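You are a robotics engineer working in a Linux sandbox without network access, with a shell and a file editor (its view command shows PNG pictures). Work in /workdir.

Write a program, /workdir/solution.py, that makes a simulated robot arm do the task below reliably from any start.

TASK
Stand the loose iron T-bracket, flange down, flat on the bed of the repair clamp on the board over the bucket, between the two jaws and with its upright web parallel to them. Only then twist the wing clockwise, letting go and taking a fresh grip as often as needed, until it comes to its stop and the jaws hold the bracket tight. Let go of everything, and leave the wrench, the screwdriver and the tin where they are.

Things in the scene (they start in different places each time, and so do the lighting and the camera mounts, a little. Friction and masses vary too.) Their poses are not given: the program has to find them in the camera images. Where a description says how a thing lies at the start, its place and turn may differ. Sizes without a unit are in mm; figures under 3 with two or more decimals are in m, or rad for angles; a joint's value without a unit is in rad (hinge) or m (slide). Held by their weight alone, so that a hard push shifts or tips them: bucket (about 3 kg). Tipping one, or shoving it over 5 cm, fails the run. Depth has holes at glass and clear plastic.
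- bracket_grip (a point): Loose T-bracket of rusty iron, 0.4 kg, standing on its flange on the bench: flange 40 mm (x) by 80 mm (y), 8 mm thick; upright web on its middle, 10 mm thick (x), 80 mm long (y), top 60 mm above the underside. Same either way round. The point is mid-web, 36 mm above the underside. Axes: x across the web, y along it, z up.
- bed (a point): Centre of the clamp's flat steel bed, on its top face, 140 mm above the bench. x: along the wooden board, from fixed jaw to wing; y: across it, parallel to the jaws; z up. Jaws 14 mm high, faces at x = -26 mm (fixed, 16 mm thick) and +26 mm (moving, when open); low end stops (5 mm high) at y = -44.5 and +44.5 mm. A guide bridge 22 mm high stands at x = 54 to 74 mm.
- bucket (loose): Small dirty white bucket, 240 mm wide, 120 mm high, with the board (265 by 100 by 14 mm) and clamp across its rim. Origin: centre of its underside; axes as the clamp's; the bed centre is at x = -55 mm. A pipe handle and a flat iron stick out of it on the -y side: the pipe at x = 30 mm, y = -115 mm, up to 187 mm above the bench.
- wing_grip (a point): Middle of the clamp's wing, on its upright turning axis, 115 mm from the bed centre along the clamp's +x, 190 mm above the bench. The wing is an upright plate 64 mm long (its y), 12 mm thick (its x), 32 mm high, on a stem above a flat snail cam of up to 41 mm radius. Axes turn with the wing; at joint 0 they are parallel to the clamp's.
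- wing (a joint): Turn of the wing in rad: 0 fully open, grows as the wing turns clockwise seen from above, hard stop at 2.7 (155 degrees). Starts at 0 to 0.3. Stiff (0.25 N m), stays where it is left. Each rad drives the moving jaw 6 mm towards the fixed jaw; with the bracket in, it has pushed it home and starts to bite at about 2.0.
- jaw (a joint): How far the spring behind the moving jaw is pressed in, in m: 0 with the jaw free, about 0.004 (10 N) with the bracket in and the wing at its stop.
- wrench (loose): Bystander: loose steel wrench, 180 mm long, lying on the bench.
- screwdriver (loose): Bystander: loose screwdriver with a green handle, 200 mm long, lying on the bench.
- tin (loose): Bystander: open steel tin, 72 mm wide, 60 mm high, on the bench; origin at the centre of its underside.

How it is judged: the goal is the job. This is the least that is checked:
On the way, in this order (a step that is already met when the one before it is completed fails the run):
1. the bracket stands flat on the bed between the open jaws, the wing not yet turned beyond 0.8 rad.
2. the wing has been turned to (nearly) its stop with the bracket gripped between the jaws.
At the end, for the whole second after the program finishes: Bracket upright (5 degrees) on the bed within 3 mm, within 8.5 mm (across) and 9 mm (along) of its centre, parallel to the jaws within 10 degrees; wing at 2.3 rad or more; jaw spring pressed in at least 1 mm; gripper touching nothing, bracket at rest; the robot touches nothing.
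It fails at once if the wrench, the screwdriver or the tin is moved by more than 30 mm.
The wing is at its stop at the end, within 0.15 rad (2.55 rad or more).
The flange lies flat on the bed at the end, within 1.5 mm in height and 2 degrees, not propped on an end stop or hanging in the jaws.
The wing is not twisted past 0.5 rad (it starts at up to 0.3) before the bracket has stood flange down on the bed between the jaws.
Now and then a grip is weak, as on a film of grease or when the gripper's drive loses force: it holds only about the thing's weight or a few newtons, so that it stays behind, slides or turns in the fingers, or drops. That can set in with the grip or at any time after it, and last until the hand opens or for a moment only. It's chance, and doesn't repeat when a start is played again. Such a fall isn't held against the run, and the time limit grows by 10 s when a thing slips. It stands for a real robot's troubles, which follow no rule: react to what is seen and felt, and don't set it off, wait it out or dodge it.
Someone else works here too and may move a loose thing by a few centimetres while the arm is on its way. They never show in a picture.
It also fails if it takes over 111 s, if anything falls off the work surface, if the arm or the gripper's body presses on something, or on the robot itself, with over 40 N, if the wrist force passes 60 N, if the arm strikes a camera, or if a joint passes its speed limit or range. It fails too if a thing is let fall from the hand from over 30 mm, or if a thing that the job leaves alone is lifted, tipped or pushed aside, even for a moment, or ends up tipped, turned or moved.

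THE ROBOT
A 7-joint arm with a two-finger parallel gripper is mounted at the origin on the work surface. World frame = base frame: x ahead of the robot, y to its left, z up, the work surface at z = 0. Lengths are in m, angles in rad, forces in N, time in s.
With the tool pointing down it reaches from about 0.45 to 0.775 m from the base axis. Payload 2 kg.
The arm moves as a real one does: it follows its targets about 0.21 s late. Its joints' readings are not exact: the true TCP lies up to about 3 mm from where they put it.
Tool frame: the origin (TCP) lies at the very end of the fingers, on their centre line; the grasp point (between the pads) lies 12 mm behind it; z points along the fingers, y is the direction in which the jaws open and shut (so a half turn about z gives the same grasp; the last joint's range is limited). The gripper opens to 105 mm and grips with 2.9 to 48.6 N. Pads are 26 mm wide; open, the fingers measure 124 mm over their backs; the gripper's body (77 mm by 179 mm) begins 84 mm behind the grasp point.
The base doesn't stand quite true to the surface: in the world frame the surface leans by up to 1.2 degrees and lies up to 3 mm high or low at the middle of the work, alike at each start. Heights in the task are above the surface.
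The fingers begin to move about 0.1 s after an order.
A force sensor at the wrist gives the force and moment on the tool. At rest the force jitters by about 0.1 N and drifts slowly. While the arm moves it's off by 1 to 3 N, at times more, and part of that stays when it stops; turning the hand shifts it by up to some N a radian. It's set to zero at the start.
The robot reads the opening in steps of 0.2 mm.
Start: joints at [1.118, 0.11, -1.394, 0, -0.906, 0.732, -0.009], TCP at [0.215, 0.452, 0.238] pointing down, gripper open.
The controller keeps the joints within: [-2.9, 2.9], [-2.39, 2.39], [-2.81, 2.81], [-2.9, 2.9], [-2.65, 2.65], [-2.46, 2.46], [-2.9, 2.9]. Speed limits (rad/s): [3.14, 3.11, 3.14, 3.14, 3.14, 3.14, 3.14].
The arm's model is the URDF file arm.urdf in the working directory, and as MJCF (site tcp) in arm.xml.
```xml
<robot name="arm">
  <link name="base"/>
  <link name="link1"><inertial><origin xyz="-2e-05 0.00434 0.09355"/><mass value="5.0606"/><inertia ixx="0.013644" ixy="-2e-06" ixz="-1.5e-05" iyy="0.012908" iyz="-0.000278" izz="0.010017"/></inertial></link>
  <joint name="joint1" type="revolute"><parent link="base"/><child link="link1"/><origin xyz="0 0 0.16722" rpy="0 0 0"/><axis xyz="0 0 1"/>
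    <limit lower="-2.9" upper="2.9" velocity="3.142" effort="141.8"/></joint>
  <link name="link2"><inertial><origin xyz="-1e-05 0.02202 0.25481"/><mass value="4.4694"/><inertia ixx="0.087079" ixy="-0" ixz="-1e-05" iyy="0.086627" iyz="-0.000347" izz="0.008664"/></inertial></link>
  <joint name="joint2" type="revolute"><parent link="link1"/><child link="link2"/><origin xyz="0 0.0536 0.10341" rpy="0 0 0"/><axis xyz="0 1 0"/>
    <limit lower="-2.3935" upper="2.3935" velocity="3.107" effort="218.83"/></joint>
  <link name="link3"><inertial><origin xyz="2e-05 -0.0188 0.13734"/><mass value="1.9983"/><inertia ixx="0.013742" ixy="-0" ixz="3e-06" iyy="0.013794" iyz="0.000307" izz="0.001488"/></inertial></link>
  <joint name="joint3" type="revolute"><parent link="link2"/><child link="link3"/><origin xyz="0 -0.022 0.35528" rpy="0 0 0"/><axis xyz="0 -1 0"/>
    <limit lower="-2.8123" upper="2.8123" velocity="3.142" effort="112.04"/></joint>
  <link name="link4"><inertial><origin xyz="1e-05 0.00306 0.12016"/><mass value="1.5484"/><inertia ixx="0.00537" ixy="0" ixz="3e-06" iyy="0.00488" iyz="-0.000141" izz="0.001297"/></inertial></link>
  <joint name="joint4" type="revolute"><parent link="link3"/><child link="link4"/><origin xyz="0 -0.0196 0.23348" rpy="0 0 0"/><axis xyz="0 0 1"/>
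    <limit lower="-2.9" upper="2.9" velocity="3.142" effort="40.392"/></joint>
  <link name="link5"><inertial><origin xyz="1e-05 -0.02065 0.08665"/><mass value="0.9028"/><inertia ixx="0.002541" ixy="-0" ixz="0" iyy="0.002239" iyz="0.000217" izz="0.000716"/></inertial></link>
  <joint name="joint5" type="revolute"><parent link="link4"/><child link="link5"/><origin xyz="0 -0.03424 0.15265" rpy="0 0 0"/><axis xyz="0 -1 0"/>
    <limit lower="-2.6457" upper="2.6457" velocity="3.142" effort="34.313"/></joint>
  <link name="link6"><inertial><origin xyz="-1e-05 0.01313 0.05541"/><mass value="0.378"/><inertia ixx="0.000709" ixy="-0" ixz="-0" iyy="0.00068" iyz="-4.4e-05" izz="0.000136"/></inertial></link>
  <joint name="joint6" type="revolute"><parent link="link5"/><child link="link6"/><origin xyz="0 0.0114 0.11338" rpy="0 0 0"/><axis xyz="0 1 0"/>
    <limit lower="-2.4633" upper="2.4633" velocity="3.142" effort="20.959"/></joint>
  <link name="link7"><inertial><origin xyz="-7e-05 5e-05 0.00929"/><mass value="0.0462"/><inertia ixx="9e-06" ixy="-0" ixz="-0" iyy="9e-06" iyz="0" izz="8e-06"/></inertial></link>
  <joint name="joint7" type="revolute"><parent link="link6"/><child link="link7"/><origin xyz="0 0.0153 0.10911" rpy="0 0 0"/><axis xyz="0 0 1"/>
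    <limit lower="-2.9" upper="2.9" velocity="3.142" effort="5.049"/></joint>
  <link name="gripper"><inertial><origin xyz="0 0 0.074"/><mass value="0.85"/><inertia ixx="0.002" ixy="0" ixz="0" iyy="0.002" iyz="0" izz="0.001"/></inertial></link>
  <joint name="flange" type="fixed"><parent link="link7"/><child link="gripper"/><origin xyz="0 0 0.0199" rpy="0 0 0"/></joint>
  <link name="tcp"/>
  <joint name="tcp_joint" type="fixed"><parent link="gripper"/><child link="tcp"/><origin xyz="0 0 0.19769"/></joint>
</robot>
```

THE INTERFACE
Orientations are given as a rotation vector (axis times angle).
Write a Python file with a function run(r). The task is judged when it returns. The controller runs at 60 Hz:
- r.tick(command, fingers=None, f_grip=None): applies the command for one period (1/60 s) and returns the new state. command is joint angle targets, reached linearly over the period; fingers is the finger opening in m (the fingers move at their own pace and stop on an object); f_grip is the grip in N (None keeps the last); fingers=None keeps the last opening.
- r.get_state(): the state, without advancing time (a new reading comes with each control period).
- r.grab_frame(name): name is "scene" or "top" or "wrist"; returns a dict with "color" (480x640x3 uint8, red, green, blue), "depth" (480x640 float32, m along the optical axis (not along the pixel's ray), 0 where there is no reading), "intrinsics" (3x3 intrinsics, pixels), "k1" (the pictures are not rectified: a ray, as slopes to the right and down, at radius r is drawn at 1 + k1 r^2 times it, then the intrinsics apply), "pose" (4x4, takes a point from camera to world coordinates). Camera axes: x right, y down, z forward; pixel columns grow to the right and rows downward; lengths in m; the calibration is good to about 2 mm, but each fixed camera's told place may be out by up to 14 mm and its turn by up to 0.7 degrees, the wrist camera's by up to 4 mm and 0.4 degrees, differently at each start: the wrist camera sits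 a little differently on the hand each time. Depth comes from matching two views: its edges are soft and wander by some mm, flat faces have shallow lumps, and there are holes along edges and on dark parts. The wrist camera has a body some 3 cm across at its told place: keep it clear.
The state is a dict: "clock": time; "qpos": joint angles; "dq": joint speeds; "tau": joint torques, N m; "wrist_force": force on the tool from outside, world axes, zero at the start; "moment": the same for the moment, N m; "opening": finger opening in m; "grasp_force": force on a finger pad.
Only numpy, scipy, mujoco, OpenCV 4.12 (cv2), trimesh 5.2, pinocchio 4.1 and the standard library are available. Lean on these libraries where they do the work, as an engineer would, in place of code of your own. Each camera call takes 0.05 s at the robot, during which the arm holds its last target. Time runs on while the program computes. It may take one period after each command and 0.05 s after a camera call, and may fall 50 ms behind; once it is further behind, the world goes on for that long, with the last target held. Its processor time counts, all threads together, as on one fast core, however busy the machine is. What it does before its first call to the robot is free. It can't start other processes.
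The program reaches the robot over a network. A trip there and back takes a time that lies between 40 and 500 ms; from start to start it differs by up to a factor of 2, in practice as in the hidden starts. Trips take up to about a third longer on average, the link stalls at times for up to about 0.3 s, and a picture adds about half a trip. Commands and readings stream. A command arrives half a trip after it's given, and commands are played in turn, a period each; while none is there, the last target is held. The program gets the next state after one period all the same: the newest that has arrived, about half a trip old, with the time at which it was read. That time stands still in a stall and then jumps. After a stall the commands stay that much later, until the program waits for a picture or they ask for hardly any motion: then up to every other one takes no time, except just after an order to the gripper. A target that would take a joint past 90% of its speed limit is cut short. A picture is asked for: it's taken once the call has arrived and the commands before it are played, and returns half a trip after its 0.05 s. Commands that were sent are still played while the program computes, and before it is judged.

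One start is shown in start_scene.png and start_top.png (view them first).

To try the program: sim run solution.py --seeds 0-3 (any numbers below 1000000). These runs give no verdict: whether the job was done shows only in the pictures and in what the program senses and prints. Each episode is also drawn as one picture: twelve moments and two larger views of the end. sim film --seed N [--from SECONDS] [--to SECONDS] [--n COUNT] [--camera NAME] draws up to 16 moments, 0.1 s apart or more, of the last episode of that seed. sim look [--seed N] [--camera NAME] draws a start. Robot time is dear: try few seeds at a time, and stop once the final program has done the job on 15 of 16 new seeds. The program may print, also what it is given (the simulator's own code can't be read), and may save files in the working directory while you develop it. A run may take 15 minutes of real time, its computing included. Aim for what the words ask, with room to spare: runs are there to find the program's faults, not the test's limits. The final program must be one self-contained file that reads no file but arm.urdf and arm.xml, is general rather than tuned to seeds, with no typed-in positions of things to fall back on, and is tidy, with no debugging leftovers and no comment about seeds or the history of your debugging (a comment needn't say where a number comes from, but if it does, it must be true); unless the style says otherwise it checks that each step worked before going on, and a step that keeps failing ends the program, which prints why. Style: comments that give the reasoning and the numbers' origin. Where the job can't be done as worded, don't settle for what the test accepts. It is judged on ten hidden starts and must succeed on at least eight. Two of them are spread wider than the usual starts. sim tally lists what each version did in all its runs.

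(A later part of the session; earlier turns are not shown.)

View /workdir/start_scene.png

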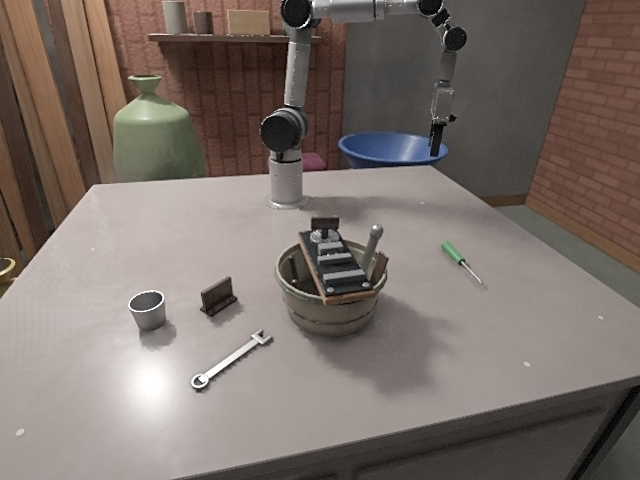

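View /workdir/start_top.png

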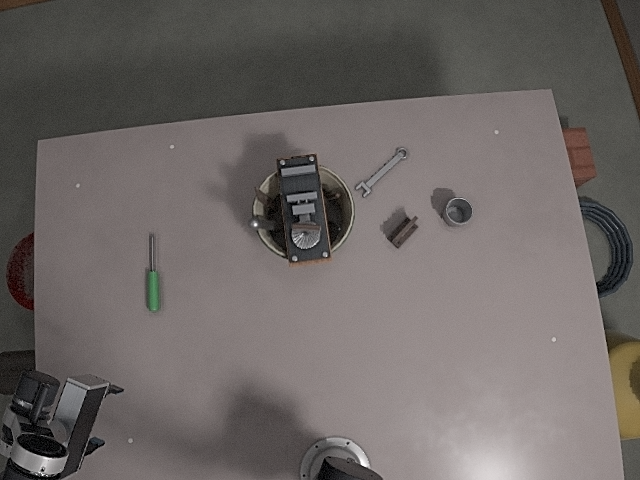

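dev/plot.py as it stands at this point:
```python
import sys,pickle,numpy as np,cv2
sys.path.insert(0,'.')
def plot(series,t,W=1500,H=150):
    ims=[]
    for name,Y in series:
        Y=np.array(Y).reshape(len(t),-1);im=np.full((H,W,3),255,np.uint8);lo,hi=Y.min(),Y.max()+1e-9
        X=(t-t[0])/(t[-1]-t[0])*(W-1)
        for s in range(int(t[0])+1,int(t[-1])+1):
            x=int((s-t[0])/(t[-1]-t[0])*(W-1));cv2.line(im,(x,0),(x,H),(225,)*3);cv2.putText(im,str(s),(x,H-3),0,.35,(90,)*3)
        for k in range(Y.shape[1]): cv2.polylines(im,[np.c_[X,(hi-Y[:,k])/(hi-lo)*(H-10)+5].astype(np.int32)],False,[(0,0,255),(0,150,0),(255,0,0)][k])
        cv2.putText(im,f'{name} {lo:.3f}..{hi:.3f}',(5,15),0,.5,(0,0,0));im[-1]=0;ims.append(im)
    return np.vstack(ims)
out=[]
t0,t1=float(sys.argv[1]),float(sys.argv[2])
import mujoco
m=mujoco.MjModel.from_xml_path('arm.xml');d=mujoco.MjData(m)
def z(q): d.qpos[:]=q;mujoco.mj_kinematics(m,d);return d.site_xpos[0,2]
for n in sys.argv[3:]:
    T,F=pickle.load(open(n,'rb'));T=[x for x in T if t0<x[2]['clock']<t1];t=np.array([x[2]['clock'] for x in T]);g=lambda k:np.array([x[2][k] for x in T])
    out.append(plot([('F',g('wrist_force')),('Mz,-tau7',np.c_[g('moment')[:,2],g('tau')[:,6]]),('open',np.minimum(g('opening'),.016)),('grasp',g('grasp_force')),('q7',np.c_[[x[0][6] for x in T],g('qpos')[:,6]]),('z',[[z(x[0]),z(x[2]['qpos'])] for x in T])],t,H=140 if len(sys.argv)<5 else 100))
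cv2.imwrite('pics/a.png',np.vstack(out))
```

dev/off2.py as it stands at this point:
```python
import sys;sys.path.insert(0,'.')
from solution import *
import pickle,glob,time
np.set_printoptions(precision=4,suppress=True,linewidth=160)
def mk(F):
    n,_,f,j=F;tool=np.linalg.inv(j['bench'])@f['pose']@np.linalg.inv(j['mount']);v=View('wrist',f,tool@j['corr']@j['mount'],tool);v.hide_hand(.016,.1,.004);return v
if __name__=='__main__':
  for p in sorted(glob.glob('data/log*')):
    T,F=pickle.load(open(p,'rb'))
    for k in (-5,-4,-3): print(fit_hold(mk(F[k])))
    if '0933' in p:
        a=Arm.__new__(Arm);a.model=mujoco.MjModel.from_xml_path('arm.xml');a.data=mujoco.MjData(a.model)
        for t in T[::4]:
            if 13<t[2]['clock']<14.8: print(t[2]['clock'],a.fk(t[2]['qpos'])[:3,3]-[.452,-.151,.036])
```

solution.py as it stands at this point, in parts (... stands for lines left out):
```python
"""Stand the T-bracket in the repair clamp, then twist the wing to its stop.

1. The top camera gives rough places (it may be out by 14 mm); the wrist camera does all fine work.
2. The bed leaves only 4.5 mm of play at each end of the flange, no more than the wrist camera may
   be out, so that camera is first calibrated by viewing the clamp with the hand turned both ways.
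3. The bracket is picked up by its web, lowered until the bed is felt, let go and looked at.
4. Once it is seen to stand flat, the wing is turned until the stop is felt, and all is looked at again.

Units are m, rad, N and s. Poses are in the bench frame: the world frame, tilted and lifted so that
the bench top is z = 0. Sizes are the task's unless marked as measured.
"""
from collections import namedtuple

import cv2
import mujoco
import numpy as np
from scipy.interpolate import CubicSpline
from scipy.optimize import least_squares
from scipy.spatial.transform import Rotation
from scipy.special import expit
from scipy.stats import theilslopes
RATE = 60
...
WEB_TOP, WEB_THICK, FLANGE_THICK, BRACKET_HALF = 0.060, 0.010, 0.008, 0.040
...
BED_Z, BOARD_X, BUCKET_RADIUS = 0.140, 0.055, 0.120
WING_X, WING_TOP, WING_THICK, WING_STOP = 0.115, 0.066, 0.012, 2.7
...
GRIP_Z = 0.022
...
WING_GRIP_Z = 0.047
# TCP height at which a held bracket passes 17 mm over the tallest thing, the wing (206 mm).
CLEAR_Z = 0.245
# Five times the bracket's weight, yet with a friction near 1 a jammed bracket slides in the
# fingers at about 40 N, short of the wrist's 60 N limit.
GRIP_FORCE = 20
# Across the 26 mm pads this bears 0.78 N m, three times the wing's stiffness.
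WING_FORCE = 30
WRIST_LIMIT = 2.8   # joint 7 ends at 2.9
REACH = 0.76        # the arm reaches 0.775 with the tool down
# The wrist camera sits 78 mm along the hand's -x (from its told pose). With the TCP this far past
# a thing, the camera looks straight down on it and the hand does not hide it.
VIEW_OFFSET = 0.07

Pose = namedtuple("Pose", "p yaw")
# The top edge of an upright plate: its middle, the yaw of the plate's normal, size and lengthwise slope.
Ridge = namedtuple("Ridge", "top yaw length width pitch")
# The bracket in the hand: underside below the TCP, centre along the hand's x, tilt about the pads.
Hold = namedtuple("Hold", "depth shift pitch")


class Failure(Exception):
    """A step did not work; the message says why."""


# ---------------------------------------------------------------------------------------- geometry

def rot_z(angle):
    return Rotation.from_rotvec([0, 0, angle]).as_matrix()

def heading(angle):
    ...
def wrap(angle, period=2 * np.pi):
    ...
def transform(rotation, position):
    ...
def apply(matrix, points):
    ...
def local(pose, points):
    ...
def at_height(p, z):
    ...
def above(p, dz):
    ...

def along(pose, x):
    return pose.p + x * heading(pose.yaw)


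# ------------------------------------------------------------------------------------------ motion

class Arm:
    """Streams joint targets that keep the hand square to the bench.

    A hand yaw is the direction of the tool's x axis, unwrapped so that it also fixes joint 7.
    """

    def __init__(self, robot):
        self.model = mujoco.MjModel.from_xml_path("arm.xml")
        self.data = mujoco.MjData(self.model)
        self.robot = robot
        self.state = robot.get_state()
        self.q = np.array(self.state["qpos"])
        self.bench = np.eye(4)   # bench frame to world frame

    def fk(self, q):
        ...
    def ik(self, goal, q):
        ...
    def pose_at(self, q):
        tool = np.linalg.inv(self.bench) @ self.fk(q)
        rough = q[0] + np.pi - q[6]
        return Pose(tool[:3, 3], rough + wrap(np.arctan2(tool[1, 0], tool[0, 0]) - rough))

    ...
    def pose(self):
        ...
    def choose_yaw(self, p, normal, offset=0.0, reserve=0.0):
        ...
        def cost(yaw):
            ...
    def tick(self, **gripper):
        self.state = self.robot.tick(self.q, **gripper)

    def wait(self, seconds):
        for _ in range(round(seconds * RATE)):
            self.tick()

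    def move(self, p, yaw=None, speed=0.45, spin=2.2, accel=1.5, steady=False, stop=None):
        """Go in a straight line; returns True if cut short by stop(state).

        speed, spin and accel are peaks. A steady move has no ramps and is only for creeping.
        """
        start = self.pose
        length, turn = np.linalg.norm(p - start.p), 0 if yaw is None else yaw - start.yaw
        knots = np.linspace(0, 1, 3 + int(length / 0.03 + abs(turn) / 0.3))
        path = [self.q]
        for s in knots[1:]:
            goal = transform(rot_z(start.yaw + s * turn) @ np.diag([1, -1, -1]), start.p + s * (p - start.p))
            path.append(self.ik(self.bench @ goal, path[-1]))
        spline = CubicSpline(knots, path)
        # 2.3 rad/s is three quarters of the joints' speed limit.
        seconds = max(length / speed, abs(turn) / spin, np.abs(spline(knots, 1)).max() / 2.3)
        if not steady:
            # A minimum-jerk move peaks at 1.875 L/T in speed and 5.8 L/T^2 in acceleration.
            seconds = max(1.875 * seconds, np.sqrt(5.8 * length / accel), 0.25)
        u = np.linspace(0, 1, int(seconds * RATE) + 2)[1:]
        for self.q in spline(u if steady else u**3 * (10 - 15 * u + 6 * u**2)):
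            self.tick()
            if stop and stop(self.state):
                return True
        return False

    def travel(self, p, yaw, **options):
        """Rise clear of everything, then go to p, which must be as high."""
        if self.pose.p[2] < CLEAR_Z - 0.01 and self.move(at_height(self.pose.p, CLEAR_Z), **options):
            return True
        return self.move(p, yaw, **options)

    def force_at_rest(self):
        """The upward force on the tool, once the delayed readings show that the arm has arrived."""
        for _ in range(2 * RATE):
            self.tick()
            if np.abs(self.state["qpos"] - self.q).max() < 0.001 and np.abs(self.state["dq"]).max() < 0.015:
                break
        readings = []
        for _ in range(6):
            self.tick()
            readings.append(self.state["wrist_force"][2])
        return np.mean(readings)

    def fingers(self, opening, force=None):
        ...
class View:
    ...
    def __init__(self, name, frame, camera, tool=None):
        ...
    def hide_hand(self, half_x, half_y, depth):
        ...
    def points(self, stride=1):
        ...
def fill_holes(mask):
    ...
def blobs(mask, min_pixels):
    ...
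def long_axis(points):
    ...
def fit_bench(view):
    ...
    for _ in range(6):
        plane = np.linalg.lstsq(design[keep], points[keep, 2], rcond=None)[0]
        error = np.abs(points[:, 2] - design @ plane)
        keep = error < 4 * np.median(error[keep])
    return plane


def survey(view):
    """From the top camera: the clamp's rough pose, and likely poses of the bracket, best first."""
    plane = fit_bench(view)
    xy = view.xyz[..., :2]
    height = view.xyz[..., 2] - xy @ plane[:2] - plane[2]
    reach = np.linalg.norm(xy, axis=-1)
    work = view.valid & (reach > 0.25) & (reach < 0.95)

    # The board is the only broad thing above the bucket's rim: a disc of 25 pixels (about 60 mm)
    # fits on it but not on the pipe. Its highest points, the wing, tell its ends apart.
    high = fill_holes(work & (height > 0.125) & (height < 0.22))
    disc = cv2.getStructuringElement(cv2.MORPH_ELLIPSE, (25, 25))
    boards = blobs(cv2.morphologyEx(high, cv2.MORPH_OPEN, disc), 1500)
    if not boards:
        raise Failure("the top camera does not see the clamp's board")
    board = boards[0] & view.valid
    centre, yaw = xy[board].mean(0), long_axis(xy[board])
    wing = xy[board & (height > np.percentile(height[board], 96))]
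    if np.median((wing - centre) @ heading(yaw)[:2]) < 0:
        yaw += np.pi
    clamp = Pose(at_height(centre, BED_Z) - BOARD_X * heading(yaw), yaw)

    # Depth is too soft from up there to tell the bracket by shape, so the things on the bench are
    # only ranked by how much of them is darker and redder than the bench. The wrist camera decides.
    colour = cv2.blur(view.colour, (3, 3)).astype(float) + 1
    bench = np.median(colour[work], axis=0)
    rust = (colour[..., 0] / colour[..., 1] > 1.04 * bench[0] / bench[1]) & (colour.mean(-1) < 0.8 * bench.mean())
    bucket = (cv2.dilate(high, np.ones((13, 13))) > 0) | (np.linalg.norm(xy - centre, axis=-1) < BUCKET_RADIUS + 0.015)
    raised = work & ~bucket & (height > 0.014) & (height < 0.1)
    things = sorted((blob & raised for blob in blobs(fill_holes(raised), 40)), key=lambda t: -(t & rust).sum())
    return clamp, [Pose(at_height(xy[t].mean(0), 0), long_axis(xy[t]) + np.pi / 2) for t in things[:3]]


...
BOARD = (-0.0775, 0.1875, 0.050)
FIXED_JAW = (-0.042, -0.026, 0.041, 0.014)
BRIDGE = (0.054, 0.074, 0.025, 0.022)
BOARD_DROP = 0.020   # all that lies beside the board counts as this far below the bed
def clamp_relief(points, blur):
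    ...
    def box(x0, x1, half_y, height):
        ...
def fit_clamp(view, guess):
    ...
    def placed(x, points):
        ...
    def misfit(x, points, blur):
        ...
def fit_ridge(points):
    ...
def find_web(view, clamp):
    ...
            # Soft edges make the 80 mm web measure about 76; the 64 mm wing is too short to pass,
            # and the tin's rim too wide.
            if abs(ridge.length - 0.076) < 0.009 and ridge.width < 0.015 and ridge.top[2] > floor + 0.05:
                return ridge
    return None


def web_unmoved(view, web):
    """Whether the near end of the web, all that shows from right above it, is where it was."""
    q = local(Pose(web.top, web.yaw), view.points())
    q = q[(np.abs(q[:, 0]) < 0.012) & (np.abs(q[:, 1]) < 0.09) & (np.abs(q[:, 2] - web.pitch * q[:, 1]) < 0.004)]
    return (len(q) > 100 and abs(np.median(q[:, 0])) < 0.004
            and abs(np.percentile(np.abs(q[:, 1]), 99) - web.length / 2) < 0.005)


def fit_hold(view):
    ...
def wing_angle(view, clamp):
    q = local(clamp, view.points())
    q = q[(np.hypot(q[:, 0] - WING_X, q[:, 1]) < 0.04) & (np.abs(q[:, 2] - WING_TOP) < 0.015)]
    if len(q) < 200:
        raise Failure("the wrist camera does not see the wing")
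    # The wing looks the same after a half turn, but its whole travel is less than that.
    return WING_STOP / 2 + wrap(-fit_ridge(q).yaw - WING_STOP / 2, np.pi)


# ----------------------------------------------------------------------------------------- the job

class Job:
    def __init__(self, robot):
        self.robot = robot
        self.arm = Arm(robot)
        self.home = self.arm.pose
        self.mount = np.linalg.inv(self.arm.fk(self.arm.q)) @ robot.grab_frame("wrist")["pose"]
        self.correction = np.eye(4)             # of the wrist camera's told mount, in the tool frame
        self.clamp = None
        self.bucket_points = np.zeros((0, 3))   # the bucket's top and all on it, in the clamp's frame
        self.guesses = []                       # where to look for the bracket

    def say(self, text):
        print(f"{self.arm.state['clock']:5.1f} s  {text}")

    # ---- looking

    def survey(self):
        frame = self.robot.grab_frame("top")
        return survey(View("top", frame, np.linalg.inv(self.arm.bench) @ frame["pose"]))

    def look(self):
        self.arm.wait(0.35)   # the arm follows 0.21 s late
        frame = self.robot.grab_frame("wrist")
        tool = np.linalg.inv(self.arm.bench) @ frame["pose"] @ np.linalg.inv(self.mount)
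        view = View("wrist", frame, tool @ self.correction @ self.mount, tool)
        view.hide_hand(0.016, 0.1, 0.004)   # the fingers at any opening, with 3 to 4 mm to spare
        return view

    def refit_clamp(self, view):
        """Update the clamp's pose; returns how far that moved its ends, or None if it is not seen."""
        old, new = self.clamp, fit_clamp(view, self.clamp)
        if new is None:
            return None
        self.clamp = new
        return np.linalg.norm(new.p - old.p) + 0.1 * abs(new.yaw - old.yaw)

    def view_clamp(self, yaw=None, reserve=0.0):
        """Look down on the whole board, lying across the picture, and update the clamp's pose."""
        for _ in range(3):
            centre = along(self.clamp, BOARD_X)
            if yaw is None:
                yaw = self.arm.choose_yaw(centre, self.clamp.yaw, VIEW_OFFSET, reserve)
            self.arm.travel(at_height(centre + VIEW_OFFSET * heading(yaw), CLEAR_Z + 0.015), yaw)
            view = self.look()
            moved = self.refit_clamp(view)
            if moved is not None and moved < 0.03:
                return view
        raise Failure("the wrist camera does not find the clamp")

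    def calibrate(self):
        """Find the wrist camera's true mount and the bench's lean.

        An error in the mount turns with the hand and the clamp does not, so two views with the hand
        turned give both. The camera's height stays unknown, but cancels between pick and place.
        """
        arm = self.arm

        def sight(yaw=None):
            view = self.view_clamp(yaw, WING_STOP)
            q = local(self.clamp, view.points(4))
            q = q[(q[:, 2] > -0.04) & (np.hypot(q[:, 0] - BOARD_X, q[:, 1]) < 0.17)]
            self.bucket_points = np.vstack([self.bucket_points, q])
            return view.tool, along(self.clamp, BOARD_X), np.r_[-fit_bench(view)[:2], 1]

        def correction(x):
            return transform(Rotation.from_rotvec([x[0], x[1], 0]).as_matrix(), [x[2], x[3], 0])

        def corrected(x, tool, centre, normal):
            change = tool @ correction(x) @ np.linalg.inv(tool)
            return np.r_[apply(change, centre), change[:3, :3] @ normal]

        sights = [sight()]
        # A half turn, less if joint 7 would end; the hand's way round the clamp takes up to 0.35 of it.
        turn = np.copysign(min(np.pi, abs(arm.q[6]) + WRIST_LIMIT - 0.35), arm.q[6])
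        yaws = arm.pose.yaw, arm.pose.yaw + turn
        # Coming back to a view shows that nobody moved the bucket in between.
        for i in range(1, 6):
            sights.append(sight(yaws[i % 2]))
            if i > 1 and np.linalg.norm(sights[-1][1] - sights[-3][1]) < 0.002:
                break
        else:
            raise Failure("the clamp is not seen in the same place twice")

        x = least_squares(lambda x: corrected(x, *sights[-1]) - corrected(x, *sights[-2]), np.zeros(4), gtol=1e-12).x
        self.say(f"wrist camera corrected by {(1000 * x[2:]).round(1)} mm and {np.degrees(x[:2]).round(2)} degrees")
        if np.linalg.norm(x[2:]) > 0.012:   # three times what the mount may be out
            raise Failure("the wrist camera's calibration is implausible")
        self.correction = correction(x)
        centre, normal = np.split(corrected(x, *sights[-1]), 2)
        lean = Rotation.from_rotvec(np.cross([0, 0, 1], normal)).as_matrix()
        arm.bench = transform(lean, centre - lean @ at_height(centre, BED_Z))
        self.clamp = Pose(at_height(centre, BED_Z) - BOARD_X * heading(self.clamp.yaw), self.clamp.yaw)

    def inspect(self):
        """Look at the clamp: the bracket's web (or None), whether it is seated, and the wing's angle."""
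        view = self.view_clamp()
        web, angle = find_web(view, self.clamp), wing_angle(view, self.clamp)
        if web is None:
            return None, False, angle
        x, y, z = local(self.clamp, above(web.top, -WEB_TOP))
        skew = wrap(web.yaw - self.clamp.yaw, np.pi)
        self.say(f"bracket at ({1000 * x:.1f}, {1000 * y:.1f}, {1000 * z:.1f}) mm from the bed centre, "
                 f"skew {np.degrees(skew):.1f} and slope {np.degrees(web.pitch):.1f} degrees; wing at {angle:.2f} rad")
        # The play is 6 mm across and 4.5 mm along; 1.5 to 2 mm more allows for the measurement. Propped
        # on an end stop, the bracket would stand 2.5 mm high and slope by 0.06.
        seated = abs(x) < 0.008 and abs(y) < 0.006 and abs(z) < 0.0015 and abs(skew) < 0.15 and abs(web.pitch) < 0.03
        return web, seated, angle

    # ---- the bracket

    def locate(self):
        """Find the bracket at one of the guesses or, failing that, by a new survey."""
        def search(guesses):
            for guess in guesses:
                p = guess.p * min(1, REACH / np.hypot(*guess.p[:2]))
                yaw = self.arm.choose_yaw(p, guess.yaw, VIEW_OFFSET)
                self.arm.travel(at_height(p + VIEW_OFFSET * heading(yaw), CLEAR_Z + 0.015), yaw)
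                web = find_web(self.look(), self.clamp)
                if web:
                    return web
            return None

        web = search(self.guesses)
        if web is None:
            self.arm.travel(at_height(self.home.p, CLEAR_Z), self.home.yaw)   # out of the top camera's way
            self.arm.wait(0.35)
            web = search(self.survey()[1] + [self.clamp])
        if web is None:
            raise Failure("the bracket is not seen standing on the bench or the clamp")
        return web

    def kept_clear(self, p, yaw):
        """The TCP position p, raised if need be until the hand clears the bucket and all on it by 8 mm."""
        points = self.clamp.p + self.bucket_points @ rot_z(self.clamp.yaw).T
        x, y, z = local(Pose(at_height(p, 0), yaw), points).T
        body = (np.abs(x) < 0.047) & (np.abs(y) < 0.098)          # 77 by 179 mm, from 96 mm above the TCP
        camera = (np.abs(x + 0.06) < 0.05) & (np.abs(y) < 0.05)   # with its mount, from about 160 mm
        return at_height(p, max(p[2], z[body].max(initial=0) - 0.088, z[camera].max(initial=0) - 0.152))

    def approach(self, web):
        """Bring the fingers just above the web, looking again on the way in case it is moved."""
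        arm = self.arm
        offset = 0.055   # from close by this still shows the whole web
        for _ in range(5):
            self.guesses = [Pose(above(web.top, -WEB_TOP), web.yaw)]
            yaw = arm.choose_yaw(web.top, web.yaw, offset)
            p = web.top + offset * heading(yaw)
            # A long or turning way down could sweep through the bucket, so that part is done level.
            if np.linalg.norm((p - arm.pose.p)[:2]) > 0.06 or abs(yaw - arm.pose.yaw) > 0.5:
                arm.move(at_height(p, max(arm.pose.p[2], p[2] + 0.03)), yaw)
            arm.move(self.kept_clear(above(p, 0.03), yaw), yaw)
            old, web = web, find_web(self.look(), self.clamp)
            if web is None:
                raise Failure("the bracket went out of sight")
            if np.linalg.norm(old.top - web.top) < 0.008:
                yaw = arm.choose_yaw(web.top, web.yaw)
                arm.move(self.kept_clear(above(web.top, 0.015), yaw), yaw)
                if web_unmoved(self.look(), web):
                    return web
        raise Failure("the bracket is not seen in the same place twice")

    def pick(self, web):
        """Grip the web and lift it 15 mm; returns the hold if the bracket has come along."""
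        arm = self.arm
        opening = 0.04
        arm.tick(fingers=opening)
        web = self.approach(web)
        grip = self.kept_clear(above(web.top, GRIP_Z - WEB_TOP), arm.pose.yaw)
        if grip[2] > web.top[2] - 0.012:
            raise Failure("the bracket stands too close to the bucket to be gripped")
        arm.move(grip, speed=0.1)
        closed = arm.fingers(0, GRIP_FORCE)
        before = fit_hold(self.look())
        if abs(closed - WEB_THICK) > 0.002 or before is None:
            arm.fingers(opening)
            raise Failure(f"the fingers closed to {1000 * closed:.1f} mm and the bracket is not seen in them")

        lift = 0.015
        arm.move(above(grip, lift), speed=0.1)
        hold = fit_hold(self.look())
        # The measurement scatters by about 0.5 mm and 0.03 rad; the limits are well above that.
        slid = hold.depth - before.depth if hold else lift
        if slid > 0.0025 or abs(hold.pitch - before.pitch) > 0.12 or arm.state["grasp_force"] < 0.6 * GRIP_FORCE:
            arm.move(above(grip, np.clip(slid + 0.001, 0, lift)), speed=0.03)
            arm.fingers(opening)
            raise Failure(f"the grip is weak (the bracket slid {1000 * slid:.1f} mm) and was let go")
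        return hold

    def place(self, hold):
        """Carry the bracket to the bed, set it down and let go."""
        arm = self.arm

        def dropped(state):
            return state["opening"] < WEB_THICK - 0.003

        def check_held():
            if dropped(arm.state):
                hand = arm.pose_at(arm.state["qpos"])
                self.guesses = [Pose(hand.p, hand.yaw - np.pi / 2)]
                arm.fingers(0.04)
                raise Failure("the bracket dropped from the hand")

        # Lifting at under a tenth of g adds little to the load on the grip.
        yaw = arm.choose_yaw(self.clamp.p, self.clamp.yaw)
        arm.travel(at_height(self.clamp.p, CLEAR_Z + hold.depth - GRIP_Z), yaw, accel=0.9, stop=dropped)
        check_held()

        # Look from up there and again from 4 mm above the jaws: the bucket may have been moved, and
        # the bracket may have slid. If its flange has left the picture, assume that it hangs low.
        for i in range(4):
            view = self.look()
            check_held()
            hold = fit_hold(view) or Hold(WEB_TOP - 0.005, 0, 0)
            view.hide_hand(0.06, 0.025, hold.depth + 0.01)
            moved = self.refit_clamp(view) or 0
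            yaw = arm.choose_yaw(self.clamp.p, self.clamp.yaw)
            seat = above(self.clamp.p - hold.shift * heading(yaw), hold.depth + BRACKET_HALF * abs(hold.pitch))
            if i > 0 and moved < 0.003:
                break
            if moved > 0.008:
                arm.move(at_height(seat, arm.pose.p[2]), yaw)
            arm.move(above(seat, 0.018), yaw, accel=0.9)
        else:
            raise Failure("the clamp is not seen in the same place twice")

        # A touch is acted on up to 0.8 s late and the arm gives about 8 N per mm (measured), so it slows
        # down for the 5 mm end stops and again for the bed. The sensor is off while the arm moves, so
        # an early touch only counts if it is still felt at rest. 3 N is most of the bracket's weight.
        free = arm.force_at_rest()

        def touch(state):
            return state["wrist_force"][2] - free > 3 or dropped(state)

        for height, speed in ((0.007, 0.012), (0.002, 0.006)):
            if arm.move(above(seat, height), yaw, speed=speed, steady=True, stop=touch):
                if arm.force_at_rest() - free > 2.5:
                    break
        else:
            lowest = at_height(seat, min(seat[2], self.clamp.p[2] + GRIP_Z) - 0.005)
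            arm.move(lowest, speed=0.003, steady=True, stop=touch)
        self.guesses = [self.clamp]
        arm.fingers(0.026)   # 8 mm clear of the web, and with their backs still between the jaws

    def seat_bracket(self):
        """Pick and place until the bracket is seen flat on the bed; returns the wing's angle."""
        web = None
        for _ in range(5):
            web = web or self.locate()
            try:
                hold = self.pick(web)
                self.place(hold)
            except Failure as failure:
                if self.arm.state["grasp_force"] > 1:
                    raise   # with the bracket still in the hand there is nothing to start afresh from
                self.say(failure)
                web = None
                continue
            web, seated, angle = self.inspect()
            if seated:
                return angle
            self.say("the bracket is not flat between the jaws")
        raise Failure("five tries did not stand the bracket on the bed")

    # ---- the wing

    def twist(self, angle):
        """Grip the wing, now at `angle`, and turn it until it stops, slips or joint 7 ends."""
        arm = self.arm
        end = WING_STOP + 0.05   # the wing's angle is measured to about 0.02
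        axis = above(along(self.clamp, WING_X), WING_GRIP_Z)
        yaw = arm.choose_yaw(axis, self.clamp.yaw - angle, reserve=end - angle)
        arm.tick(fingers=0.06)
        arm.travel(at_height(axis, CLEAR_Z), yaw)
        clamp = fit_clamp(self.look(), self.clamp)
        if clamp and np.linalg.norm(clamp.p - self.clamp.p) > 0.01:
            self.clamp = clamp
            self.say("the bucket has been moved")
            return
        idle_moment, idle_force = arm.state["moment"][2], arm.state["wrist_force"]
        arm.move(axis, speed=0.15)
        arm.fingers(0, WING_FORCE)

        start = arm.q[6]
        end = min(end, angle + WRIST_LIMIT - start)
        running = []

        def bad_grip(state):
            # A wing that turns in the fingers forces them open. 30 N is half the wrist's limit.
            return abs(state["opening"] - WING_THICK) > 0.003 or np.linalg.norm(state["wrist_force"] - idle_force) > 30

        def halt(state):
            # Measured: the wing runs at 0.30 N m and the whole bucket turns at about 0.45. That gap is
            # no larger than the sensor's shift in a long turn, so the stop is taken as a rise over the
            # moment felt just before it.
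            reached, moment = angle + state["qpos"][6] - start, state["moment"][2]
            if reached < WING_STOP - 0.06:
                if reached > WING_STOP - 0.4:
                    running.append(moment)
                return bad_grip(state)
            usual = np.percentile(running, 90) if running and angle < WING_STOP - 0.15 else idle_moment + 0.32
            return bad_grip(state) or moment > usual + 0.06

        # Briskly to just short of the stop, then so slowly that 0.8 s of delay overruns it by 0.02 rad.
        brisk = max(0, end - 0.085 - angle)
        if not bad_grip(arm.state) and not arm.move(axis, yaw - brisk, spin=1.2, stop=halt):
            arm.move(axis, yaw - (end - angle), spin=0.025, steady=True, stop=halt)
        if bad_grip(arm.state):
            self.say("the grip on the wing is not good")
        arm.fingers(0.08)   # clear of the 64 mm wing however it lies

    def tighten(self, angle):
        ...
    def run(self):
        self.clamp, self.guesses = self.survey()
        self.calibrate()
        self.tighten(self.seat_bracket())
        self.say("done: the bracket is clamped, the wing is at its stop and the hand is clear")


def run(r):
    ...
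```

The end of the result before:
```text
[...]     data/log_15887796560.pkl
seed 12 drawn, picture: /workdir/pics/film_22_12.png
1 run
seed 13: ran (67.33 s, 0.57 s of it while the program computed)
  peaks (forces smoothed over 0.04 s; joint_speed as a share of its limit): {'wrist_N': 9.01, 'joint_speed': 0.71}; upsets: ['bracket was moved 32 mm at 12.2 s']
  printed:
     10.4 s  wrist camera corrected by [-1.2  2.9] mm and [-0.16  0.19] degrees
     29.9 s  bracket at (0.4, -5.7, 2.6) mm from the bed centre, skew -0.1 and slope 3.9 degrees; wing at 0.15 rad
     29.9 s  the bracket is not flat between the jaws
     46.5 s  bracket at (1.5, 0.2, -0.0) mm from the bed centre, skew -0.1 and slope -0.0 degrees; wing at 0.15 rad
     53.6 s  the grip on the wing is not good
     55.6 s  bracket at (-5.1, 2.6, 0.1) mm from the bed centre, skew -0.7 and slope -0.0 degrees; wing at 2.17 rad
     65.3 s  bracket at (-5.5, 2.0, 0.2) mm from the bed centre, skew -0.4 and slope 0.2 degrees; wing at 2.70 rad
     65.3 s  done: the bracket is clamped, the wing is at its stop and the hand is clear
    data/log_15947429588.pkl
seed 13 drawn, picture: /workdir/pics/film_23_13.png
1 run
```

```bash
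cd /workdir; python dev/plot.py 17 47 data/log_15887796560.pkl data/log_15826198162.pkl; sim film --seed 12 --from 44.2 --to 45.7 --n 12 --camera scene
```

View /workdir/pics/a.png

View /workdir/pics/film_22_12.png

```text
picture: /workdir/pics/part_0_12.png
```

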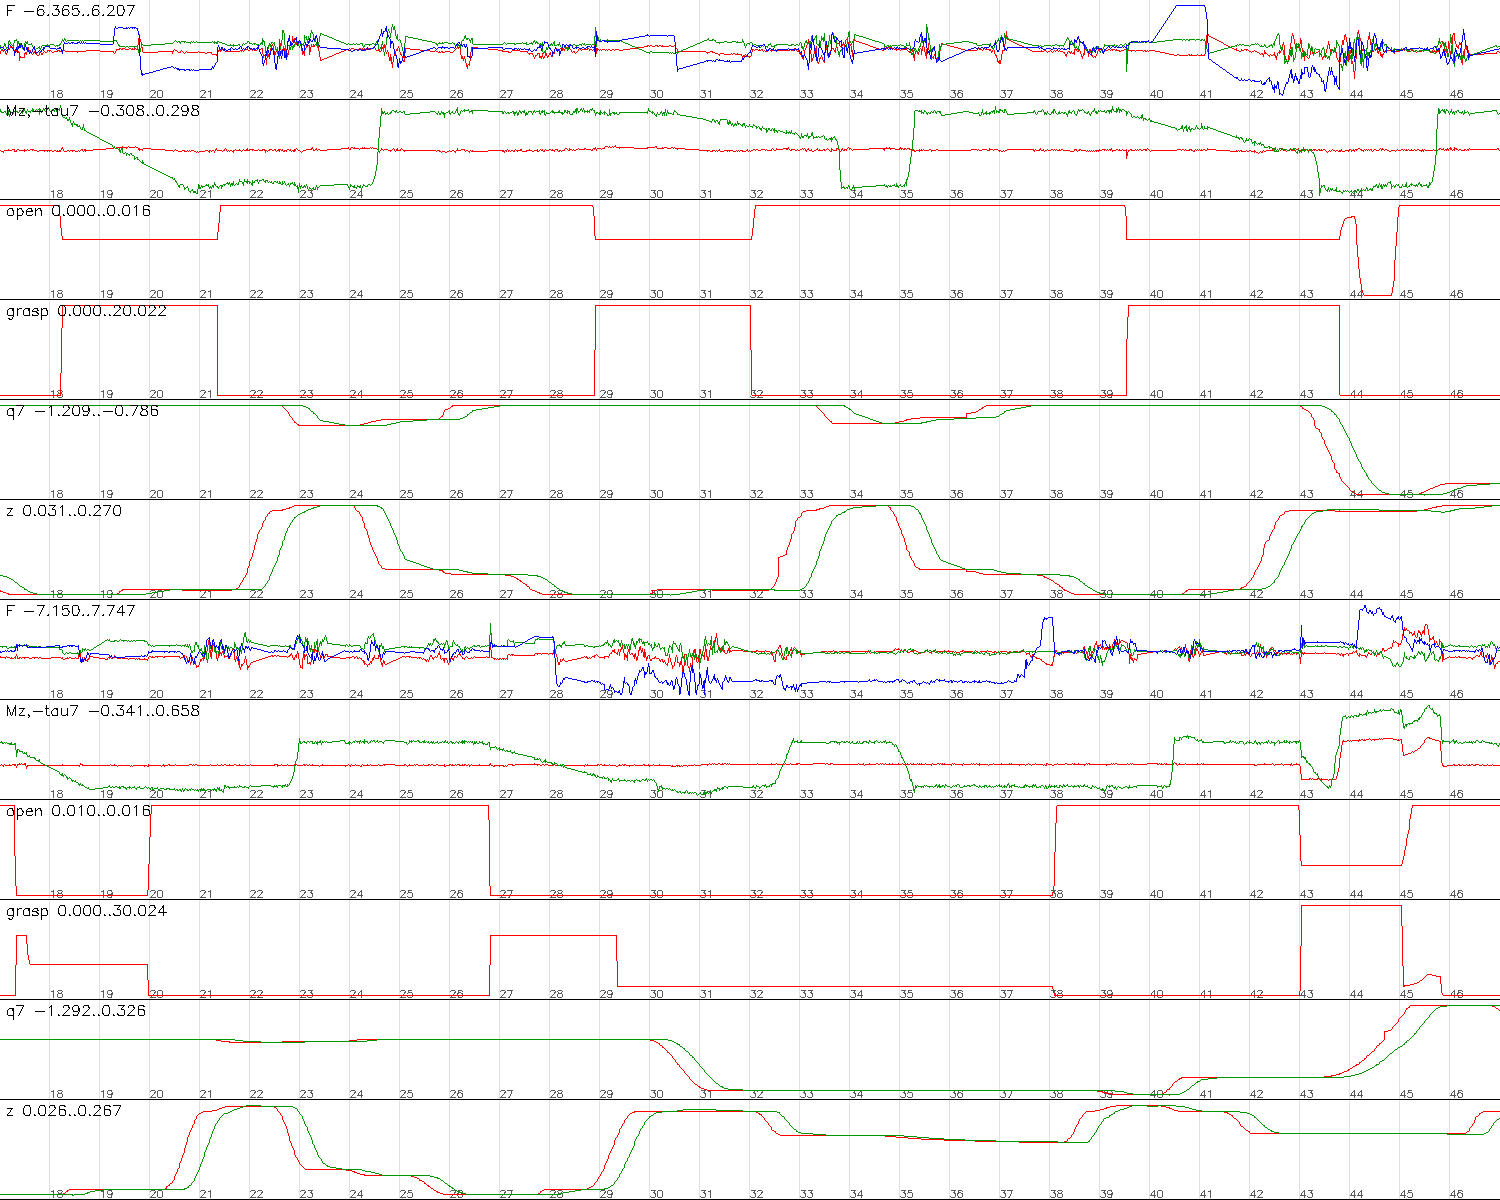

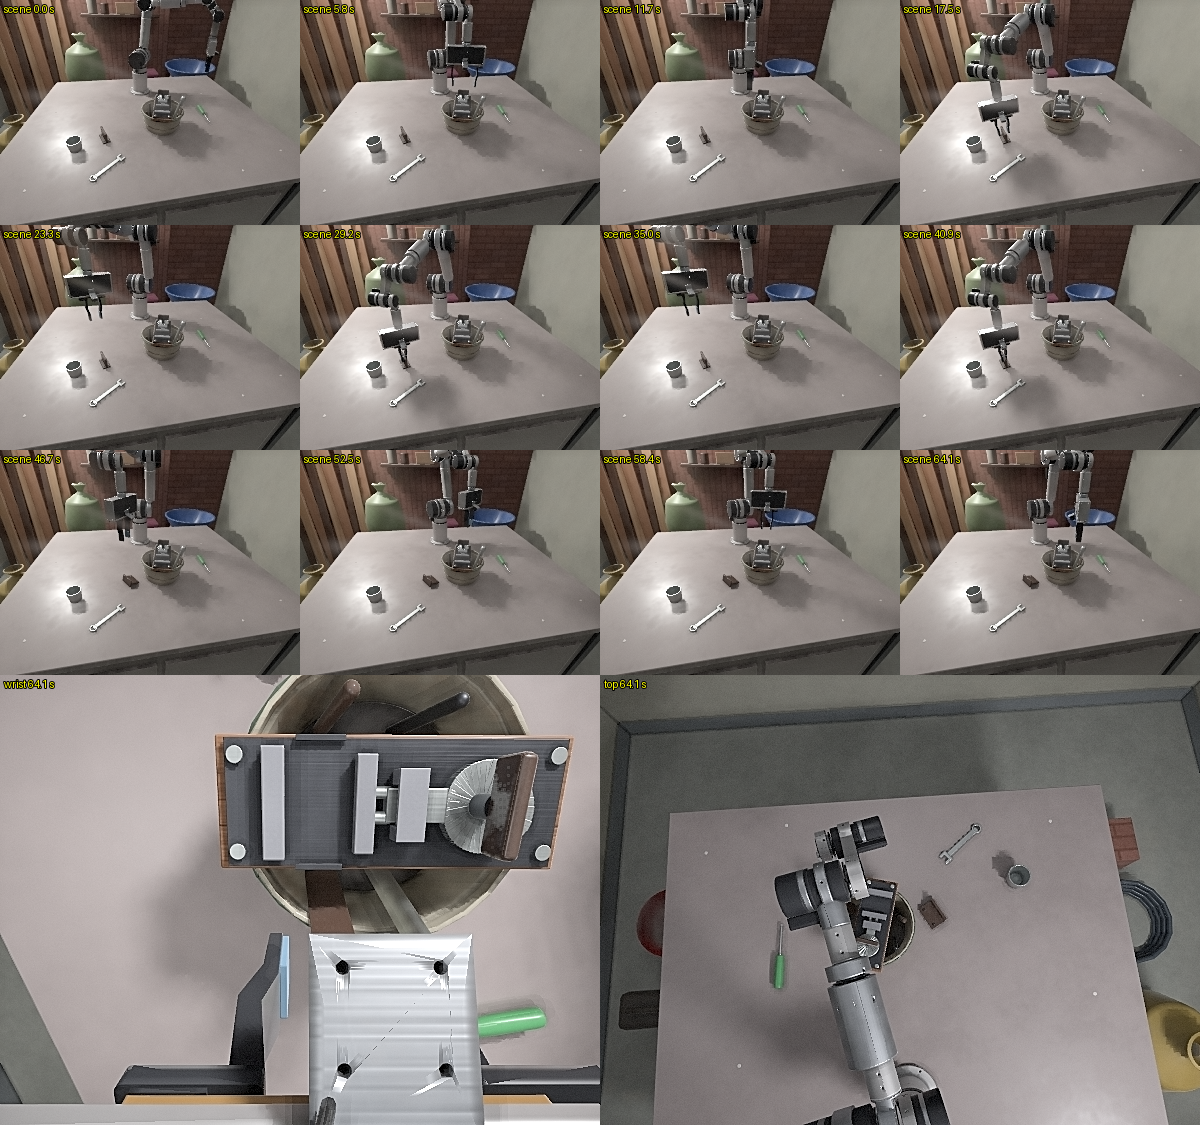

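```bash
cd /workdir; cp solution.py dev/v5.py; python - <<'E'
s=open('solution.py').read()
def rep(a,b):
    global s
    assert s.count(a)==1,a
    s=s.replace(a,b)
rep('''looked at again.

Units''','''looked at again.

A weak grip is answered with a fresh one, and a bracket that has fallen on its side is stood up again.
Units''')
rep('''VIEW_OFFSET = 0.07
''','''VIEW_OFFSET = 0.07
# A fallen bracket is stood up with the hand tipped nearly level, pointing away from the base. At
# this distance the wrist is then 0.34 m from the base axis, clear of the arm itself.
RIGHTING_RADIUS = 0.66
''')
rep('''"""Streams joint targets that keep the hand square to the bench.

    A hand yaw is the direction of the tool's x axis, unwrapped so that it also fixes joint 7.
''','''"""Streams joint targets for hand poses in the bench frame.

    A hand yaw is the direction of the tool's x axis, unwrapped so that it also fixes joint 7. The
    hand points straight down unless tilted about the fingers' closing line, camera side uppermost.
''')
rep('''        self.bench = np.eye(4)   # bench''','''        self.tilt = 0.0
        self.bench = np.eye(4)   # bench''')
rep("np.arctan2(tool[1, 0], tool[0, 0])","np.arctan2(tool[0, 1], -tool[1, 1])")
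rep("def move(self, p, yaw=None, speed","def move(self, p, yaw=None, tilt=None, speed")
rep('''        knots = np.linspace(0, 1, 3 + int(length / 0.03 + abs(turn) / 0.3))
''','''        tip = 0 if tilt is None else tilt - self.tilt
        knots = np.linspace(0, 1, 3 + int(length / 0.03 + (abs(turn) + abs(tip)) / 0.3))
''')
rep('''            goal = transform(rot_z(start.yaw + s * turn) @ np.diag([1, -1, -1]), start.p + s * (p - start.p))
            path.append(self.ik(self.bench @ goal, path[-1]))
''','''            rotation = Rotation.from_euler("ZYX", [start.yaw + s * turn, self.tilt + s * tip, np.pi]).as_matrix()
            path.append(self.ik(self.bench @ transform(rotation, start.p + s * (p - start.p)), path[-1]))
        self.tilt += tip
''')
rep("abs(turn) / spin, np","np.hypot(turn, tip) / spin, np")
rep('''    def force_at_rest(self):''','''    def lower(self, stages):
        """Creep down through (position, speed) stages until the bracket touches or is lost.

        The sensor is off while the arm moves, so an early touch only counts if it is still felt at
        rest. 3 N is most of the bracket's weight, which even a weak grip hands over to the support.
        """
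        free = self.force_at_rest()

        def touch(state):
            return state["wrist_force"][2] - free > 3 or empty(state)

        for p, speed in stages[:-1]:
            if self.move(p, speed=speed, steady=True, stop=touch) and self.force_at_rest() - free > 2.5:
                return
        p, speed = stages[-1]
        self.move(p, speed=speed, steady=True, stop=touch)

    def force_at_rest(self):''')
rep('''class Arm:
''','''def empty(state):
    """Whether closed fingers have nothing between them; the web is the thinnest thing they grip."""
    return state["opening"] < WEB_THICK - 0.003


class Arm:
''')
a=s.index("        # A touch is acted on");b=s.index("        self.guesses = [self.clamp]")
s=s[:a]+'''        # A touch is acted on up to 0.8 s late and the arm gives about 8 N per mm (measured), so it slows
        # down for the 5 mm end stops and again for the bed.
        lowest = at_height(seat, min(seat[2], self.clamp.p[2] + GRIP_Z) - 0.005)
        arm.lower([(above(seat, 0.007), 0.012), (above(seat, 0.002), 0.006), (lowest, 0.003)])
'''+s[b:]
a=s.index("        def dropped(state)");b=s.index("        # Lifting at under")
s=s[:a].rstrip()+"\n"+s[b:]
s=s.replace("stop=dropped","stop=empty").replace("        check_held()","        self.check_held()")
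rep('''    def place(self, hold):''','''    def check_held(self):
        arm = self.arm
        if empty(arm.state):
            hand = arm.pose_at(arm.state["qpos"])
            self.guesses = [Pose(hand.p, hand.yaw - np.pi / 2)]
            arm.fingers(0.04)
            raise Failure("the bracket dropped from the hand")

    def place(self, hold):''')
rep('''def web_unmoved(''','''def find_fallen(view, clamp):
    """The bracket on its side on the bench: the flange's upper edge, with yaw from web tip to flange.

    Resting on the web's tip and one edge of the flange, it holds the other edge 40 mm up.
    """
    z = view.xyz[..., 2]
    from_bucket = np.linalg.norm(view.xyz[..., :2] - along(clamp, BOARD_X)[:2], axis=-1)
    mask = view.valid & (from_bucket > BUCKET_RADIUS + 0.005) & (z > 0.027) & (z < 0.055)
    for blob in blobs(fill_holes(mask), 150):
        ridge = fit_ridge(view.xyz[blob & mask].astype(float))
        if abs(ridge.length - 0.076) < 0.009 and ridge.width < 0.015 and ridge.top[2] < 0.046:
            x, y, z = local(Pose(at_height(ridge.top, 0), ridge.yaw), view.points()).T
            web = (np.abs(np.abs(x) - 0.03) < 0.01) & (np.abs(y) < 0.03) & (np.abs(z - 0.016) < 0.008)
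            if web.sum() > 100:
                return Pose(ridge.top, ridge.yaw + np.pi * (np.median(x[web]) > 0))
    return None


def web_unmoved(''')
rep('''def survey(view):
    """From the top camera: the clamp's rough pose, and likely poses of the bracket, best first."""''','''def survey(view):
    """From the top camera: the clamp's rough pose, likely poses of the bracket (best first), a free lane."""''')
rep('''    return clamp, [Pose(at_height(xy[t].mean(0), 0), long_axis(xy[t]) + np.pi / 2) for t in things[:3]]
''','''    guesses = [Pose(at_height(xy[t].mean(0), 0), long_axis(xy[t]) + np.pi / 2) for t in things[:3]]
    return clamp, guesses, free_lane(view, height)


def free_lane(view, height):
    """The bearing from the base along which the bench is emptiest, or None if no lane fits the hand."""
    # The wrench is too thin to show in depth, but it has edges in the picture.
    edges = cv2.Canny(cv2.blur(cv2.cvtColor(view.colour, cv2.COLOR_RGB2GRAY), (3, 3)), 40, 90)
    clutter = fill_holes((view.valid & (np.abs(height) > 0.014)) | (edges > 0))
    pixels = view.xyz[np.any(blobs(clutter, 80), axis=0) & view.valid][::3]
    # Following each ray to the bench's level turns the floor beyond it into the bench's edge.
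    eye = view.camera[:3, 3]
    points = eye + (pixels - eye) * np.minimum(1, eye[2] / (eye[2] - pixels[:, 2:]))

    def room(bearing):
        x, y, _ = (points @ rot_z(bearing)).T
        return np.hypot(x - np.clip(x, 0.3, RIGHTING_RADIUS), y).min()
    bearing = max(np.linspace(-1.2, 1.2, 41), key=room)
    return bearing if room(bearing) > 0.11 else None   # half the gripper's body, plus the camera's error
''')
rep('''        self.guesses = []  ''','''        self.lane = None                        # bearing of a strip of empty bench
        self.guesses = []  ''')
rep("self.clamp, self.guesses = self.survey()","self.clamp, self.guesses, self.lane = self.survey()")
a=s.index("    def locate(self)");b=s.index("    def kept_clear")
s=s[:a]+'''    def look_down_on(self, place):
        p = place.p * min(1, REACH / np.hypot(*place.p[:2]))
        yaw = self.arm.choose_yaw(p, place.yaw, VIEW_OFFSET)
        self.arm.travel(at_height(p + VIEW_OFFSET * heading(yaw), CLEAR_Z + 0.015), yaw)
        return self.look()

    def locate(self):
        """Find the bracket at a guess or else by a new survey; returns (web, None) or (None, fallen pose)."""
        def places():
            yield from self.guesses
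            self.arm.travel(at_height(self.home.p, CLEAR_Z), self.home.yaw)   # out of the top camera's way
            self.arm.wait(0.35)
            yield from self.survey()[1] + [self.clamp]

        for place in places():
            view = self.look_down_on(place)
            web = find_web(view, self.clamp)
            fallen = None if web else find_fallen(view, self.clamp)
            if web or fallen:
                return web, fallen
        raise Failure("the bracket is not seen standing on the bench or the clamp, nor on its side on the bench")

'''+s[b:]
a=s.index("    def seat_bracket");b=s.index("    # ---- the wing")
s=s[:a]+'''    def stand_up(self, fallen):
        """Take a bracket that lies on its side by its two ends and stand it in the free lane."""
        arm = self.arm
        self.guesses = [Pose(fallen.p, fallen.yaw - np.pi / 2)]
        arm.tick(fingers=0.105)
        view = self.look_down_on(self.guesses[0])
        fallen = find_fallen(view, self.clamp) or fallen
        # 25 mm from the flange's edge the web lies 6 to 17 mm above the bench.
        grip = at_height(along(fallen, -0.025), 0.007)
        # The flange should be on the hand's +x side. If joint 7 cannot turn that far, the bracket is
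        # taken the other way round and only laid down in the lane, turned for the next try.
        bearing = np.arctan2(grip[1], grip[0])
        q7 = wrap(bearing + np.pi - fallen.yaw)
        reverse = abs(q7) > WRIST_LIMIT
        yaw = bearing + np.pi - wrap(q7 + np.pi * reverse)
        x, y, z = local(Pose(grip, yaw), view.points()).T
        in_the_way = (np.abs(x) < 0.018) & (np.abs(np.abs(y) - 0.06) < 0.012) & (z > -0.002)
        if self.lane is None or in_the_way.sum() > 30 or self.kept_clear(grip, yaw)[2] > grip[2] + 0.003:
            raise Failure("the bracket lies on its side with no room to stand it up", final=True)
        arm.travel(at_height(grip, CLEAR_Z), yaw)
        arm.move(at_height(grip, 0.05))
        arm.move(grip, speed=0.08)
        if abs(arm.fingers(0, FIRM_FORCE) - 2 * BRACKET_HALF) > 0.003:
            arm.fingers(0.105)
            raise Failure("the fingers did not close on the fallen bracket's ends")

        # It lies 106 degrees from upright and rights itself from within 41 (flange half width over
        # the height of its centre of mass). Tilting by 80 leaves 26, and the gripper's body 18 mm
        # above the bench when the flange's edge, then 40 mm below the TCP, comes down.
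        tilt, height, turn = (0, grip[2], np.pi / 2) if reverse else (np.radians(80), 0.040, 0)
        spot = at_height(RIGHTING_RADIUS * heading(self.lane), height)
        yaw = self.lane + np.pi + turn
        arm.travel(at_height(spot, CLEAR_Z), yaw, accel=0.9, stop=empty)
        self.check_held()
        self.guesses = [Pose(spot, yaw + np.pi / 2)]
        arm.move(above(spot, 0.06), tilt=tilt, spin=1.2)
        arm.move(above(spot, 0.008), speed=0.1)
        arm.lower([(above(spot, -0.004), 0.004)])
        arm.fingers(0.105)
        arm.move(above(spot, 0.07), speed=0.2)
        arm.move(at_height(spot, CLEAR_Z), tilt=0)

    def seat_bracket(self):
        """Pick and place until the bracket is seen flat on the bed; returns the wing's angle."""
        web = None
        for _ in range(7):
            web, fallen = (web, None) if web else self.locate()
            try:
                if fallen:
                    self.say("the bracket lies on its side")
                    self.stand_up(fallen)
                    continue
                self.place(self.pick(web))
            except Failure as failure:
                # With the bracket still in the hand there is nothing to start afresh from.
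                if failure.final or self.arm.state["grasp_force"] > 1:
                    raise
                self.say(failure)
                web = None
                continue
            web, seated, angle = self.inspect()
            if seated:
                return angle
            self.say("the bracket is not flat between the jaws")
        raise Failure("seven tries did not stand the bracket on the bed")

'''+s[b:]
rep('''    """A step did not work; the message says why."""
''','''    """A step did not work; the message says why. A final failure is not worth another try."""

    def __init__(self, why, final=False):
        super().__init__(why)
        self.final = final
''')
s=s.replace("WING_FORCE","FIRM_FORCE")
rep('''raise Failure("the bracket stands too close to the bucket to be gripped")''','''raise Failure("the bracket stands too close to the bucket to be gripped", final=True)''')
open('solution.py','w').write(s)
E
cat > dev/off5.py <<'E'
from off2 import *
for p in sorted(glob.glob('data/log*')):
    T,F=pickle.load(open(p,'rb'));f=[x for x in F if x[0]=='top'][0][2];t=time.time();c,g,l=survey(View('top',f,f['pose']));print(l,round(time.time()-t,2),[find_fallen(mk(x),Pose(*x[3]['clamp'])) for x in F[5:] if x[0]=='wrist' and find_fallen(mk(x),Pose(*x[3]['clamp']))], c.p)
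class R:
    q=np.array([1.118,.11,-1.394,0,-.906,.732,0])
    def get_state(s): return dict(qpos=s.q)
    def tick(s,q): s.q=q;return s.get_state()
a=Arm(R());spot=at_height(.66*heading(-1),.04);a.travel(at_height(spot,.245),np.pi-1);print(a.q)
a.move(above(spot,.06),tilt=np.radians(80));print(a.q,a.pose,a.fk(a.q));a.move(spot);print(a.q);a.fk(a.q);print(a.data.xpos@rot_z(-1))
E
python dev/off5.py | sed 's/np.float64//g'
```

```text
-0.96 0.19 [] [0.608 0.24  0.14 ]
-0.8999999999999999 0.1 [] [0.6468 0.0897 0.14  ]
-0.8999999999999999 0.08 [] [0.5024 0.1553 0.14  ]
-1.02 0.1 [] [0.6079 0.0374 0.14  ]
-1.02 0.1 [] [ 0.6751 -0.0126  0.14  ]
-0.96 0.1 [] [0.5769 0.0137 0.14  ]
-1.02 0.09 [] [0.5705 0.1855 0.14  ]
-1.02 0.1 [] [0.6063 0.1321 0.14  ]
-0.8999999999999999 0.11 [] [0.5976 0.117  0.14  ]
-1.02 0.1 [] [0.5833 0.0963 0.14  ]
-0.96 0.11 [] [0.6542 0.0878 0.14  ]
-1.02 0.11 [] [ 0.6237 -0.0106  0.14  ]
-0.8999999999999999 0.11 [Pose(p=array([ 0.5435, -0.1345,  0.0378]), yaw=(-1.060388115414975)), Pose(p=array([ 0.5438, -0.136 ,  0.0382]), yaw=(-1.0560315257140127)), Pose(p=array([ 0.5459, -0.1382,  0.0369]), yaw=(-1.0644647202055912))] [0.5468 0.0632 0.14  ]
-0.8999999999999999 0.11 [] [0.6522 0.2385 0.14  ]
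[-1.0068  0.5195 -0.9325  0.     -0.6061  1.0835 -0.0068]
[-1.0092  0.59   -1.9672 -0.0125 -1.2787 -2.0905  0.007 ] Pose(p=array([ 0.3566, -0.5554,  0.1   ]), yaw=(2.1415887801519355)) [[-0.0938  0.8415  0.5321  0.3566]
 [ 0.1461  0.5403 -0.8287 -0.5554]
 [-0.9848 -0.     -0.1736  0.1   ]
 [ 0.      0.      0.      1.    ]]
[-1.0095  0.7779 -1.9101 -0.0116 -1.2416 -2.1842  0.0051]
[[ 0.      0.      0.    ]
 [ 0.      0.      0.1672]
 [ 0.0005  0.0536  0.2706]
 [ 0.2496  0.0292  0.5237]
 [ 0.3517  0.0087  0.3139]
 [ 0.4187 -0.0262  0.1768]
 [ 0.3383 -0.0153  0.0968]
 [ 0.4457  0.      0.0778]
 [ 0.4653  0.      0.0743]]
```

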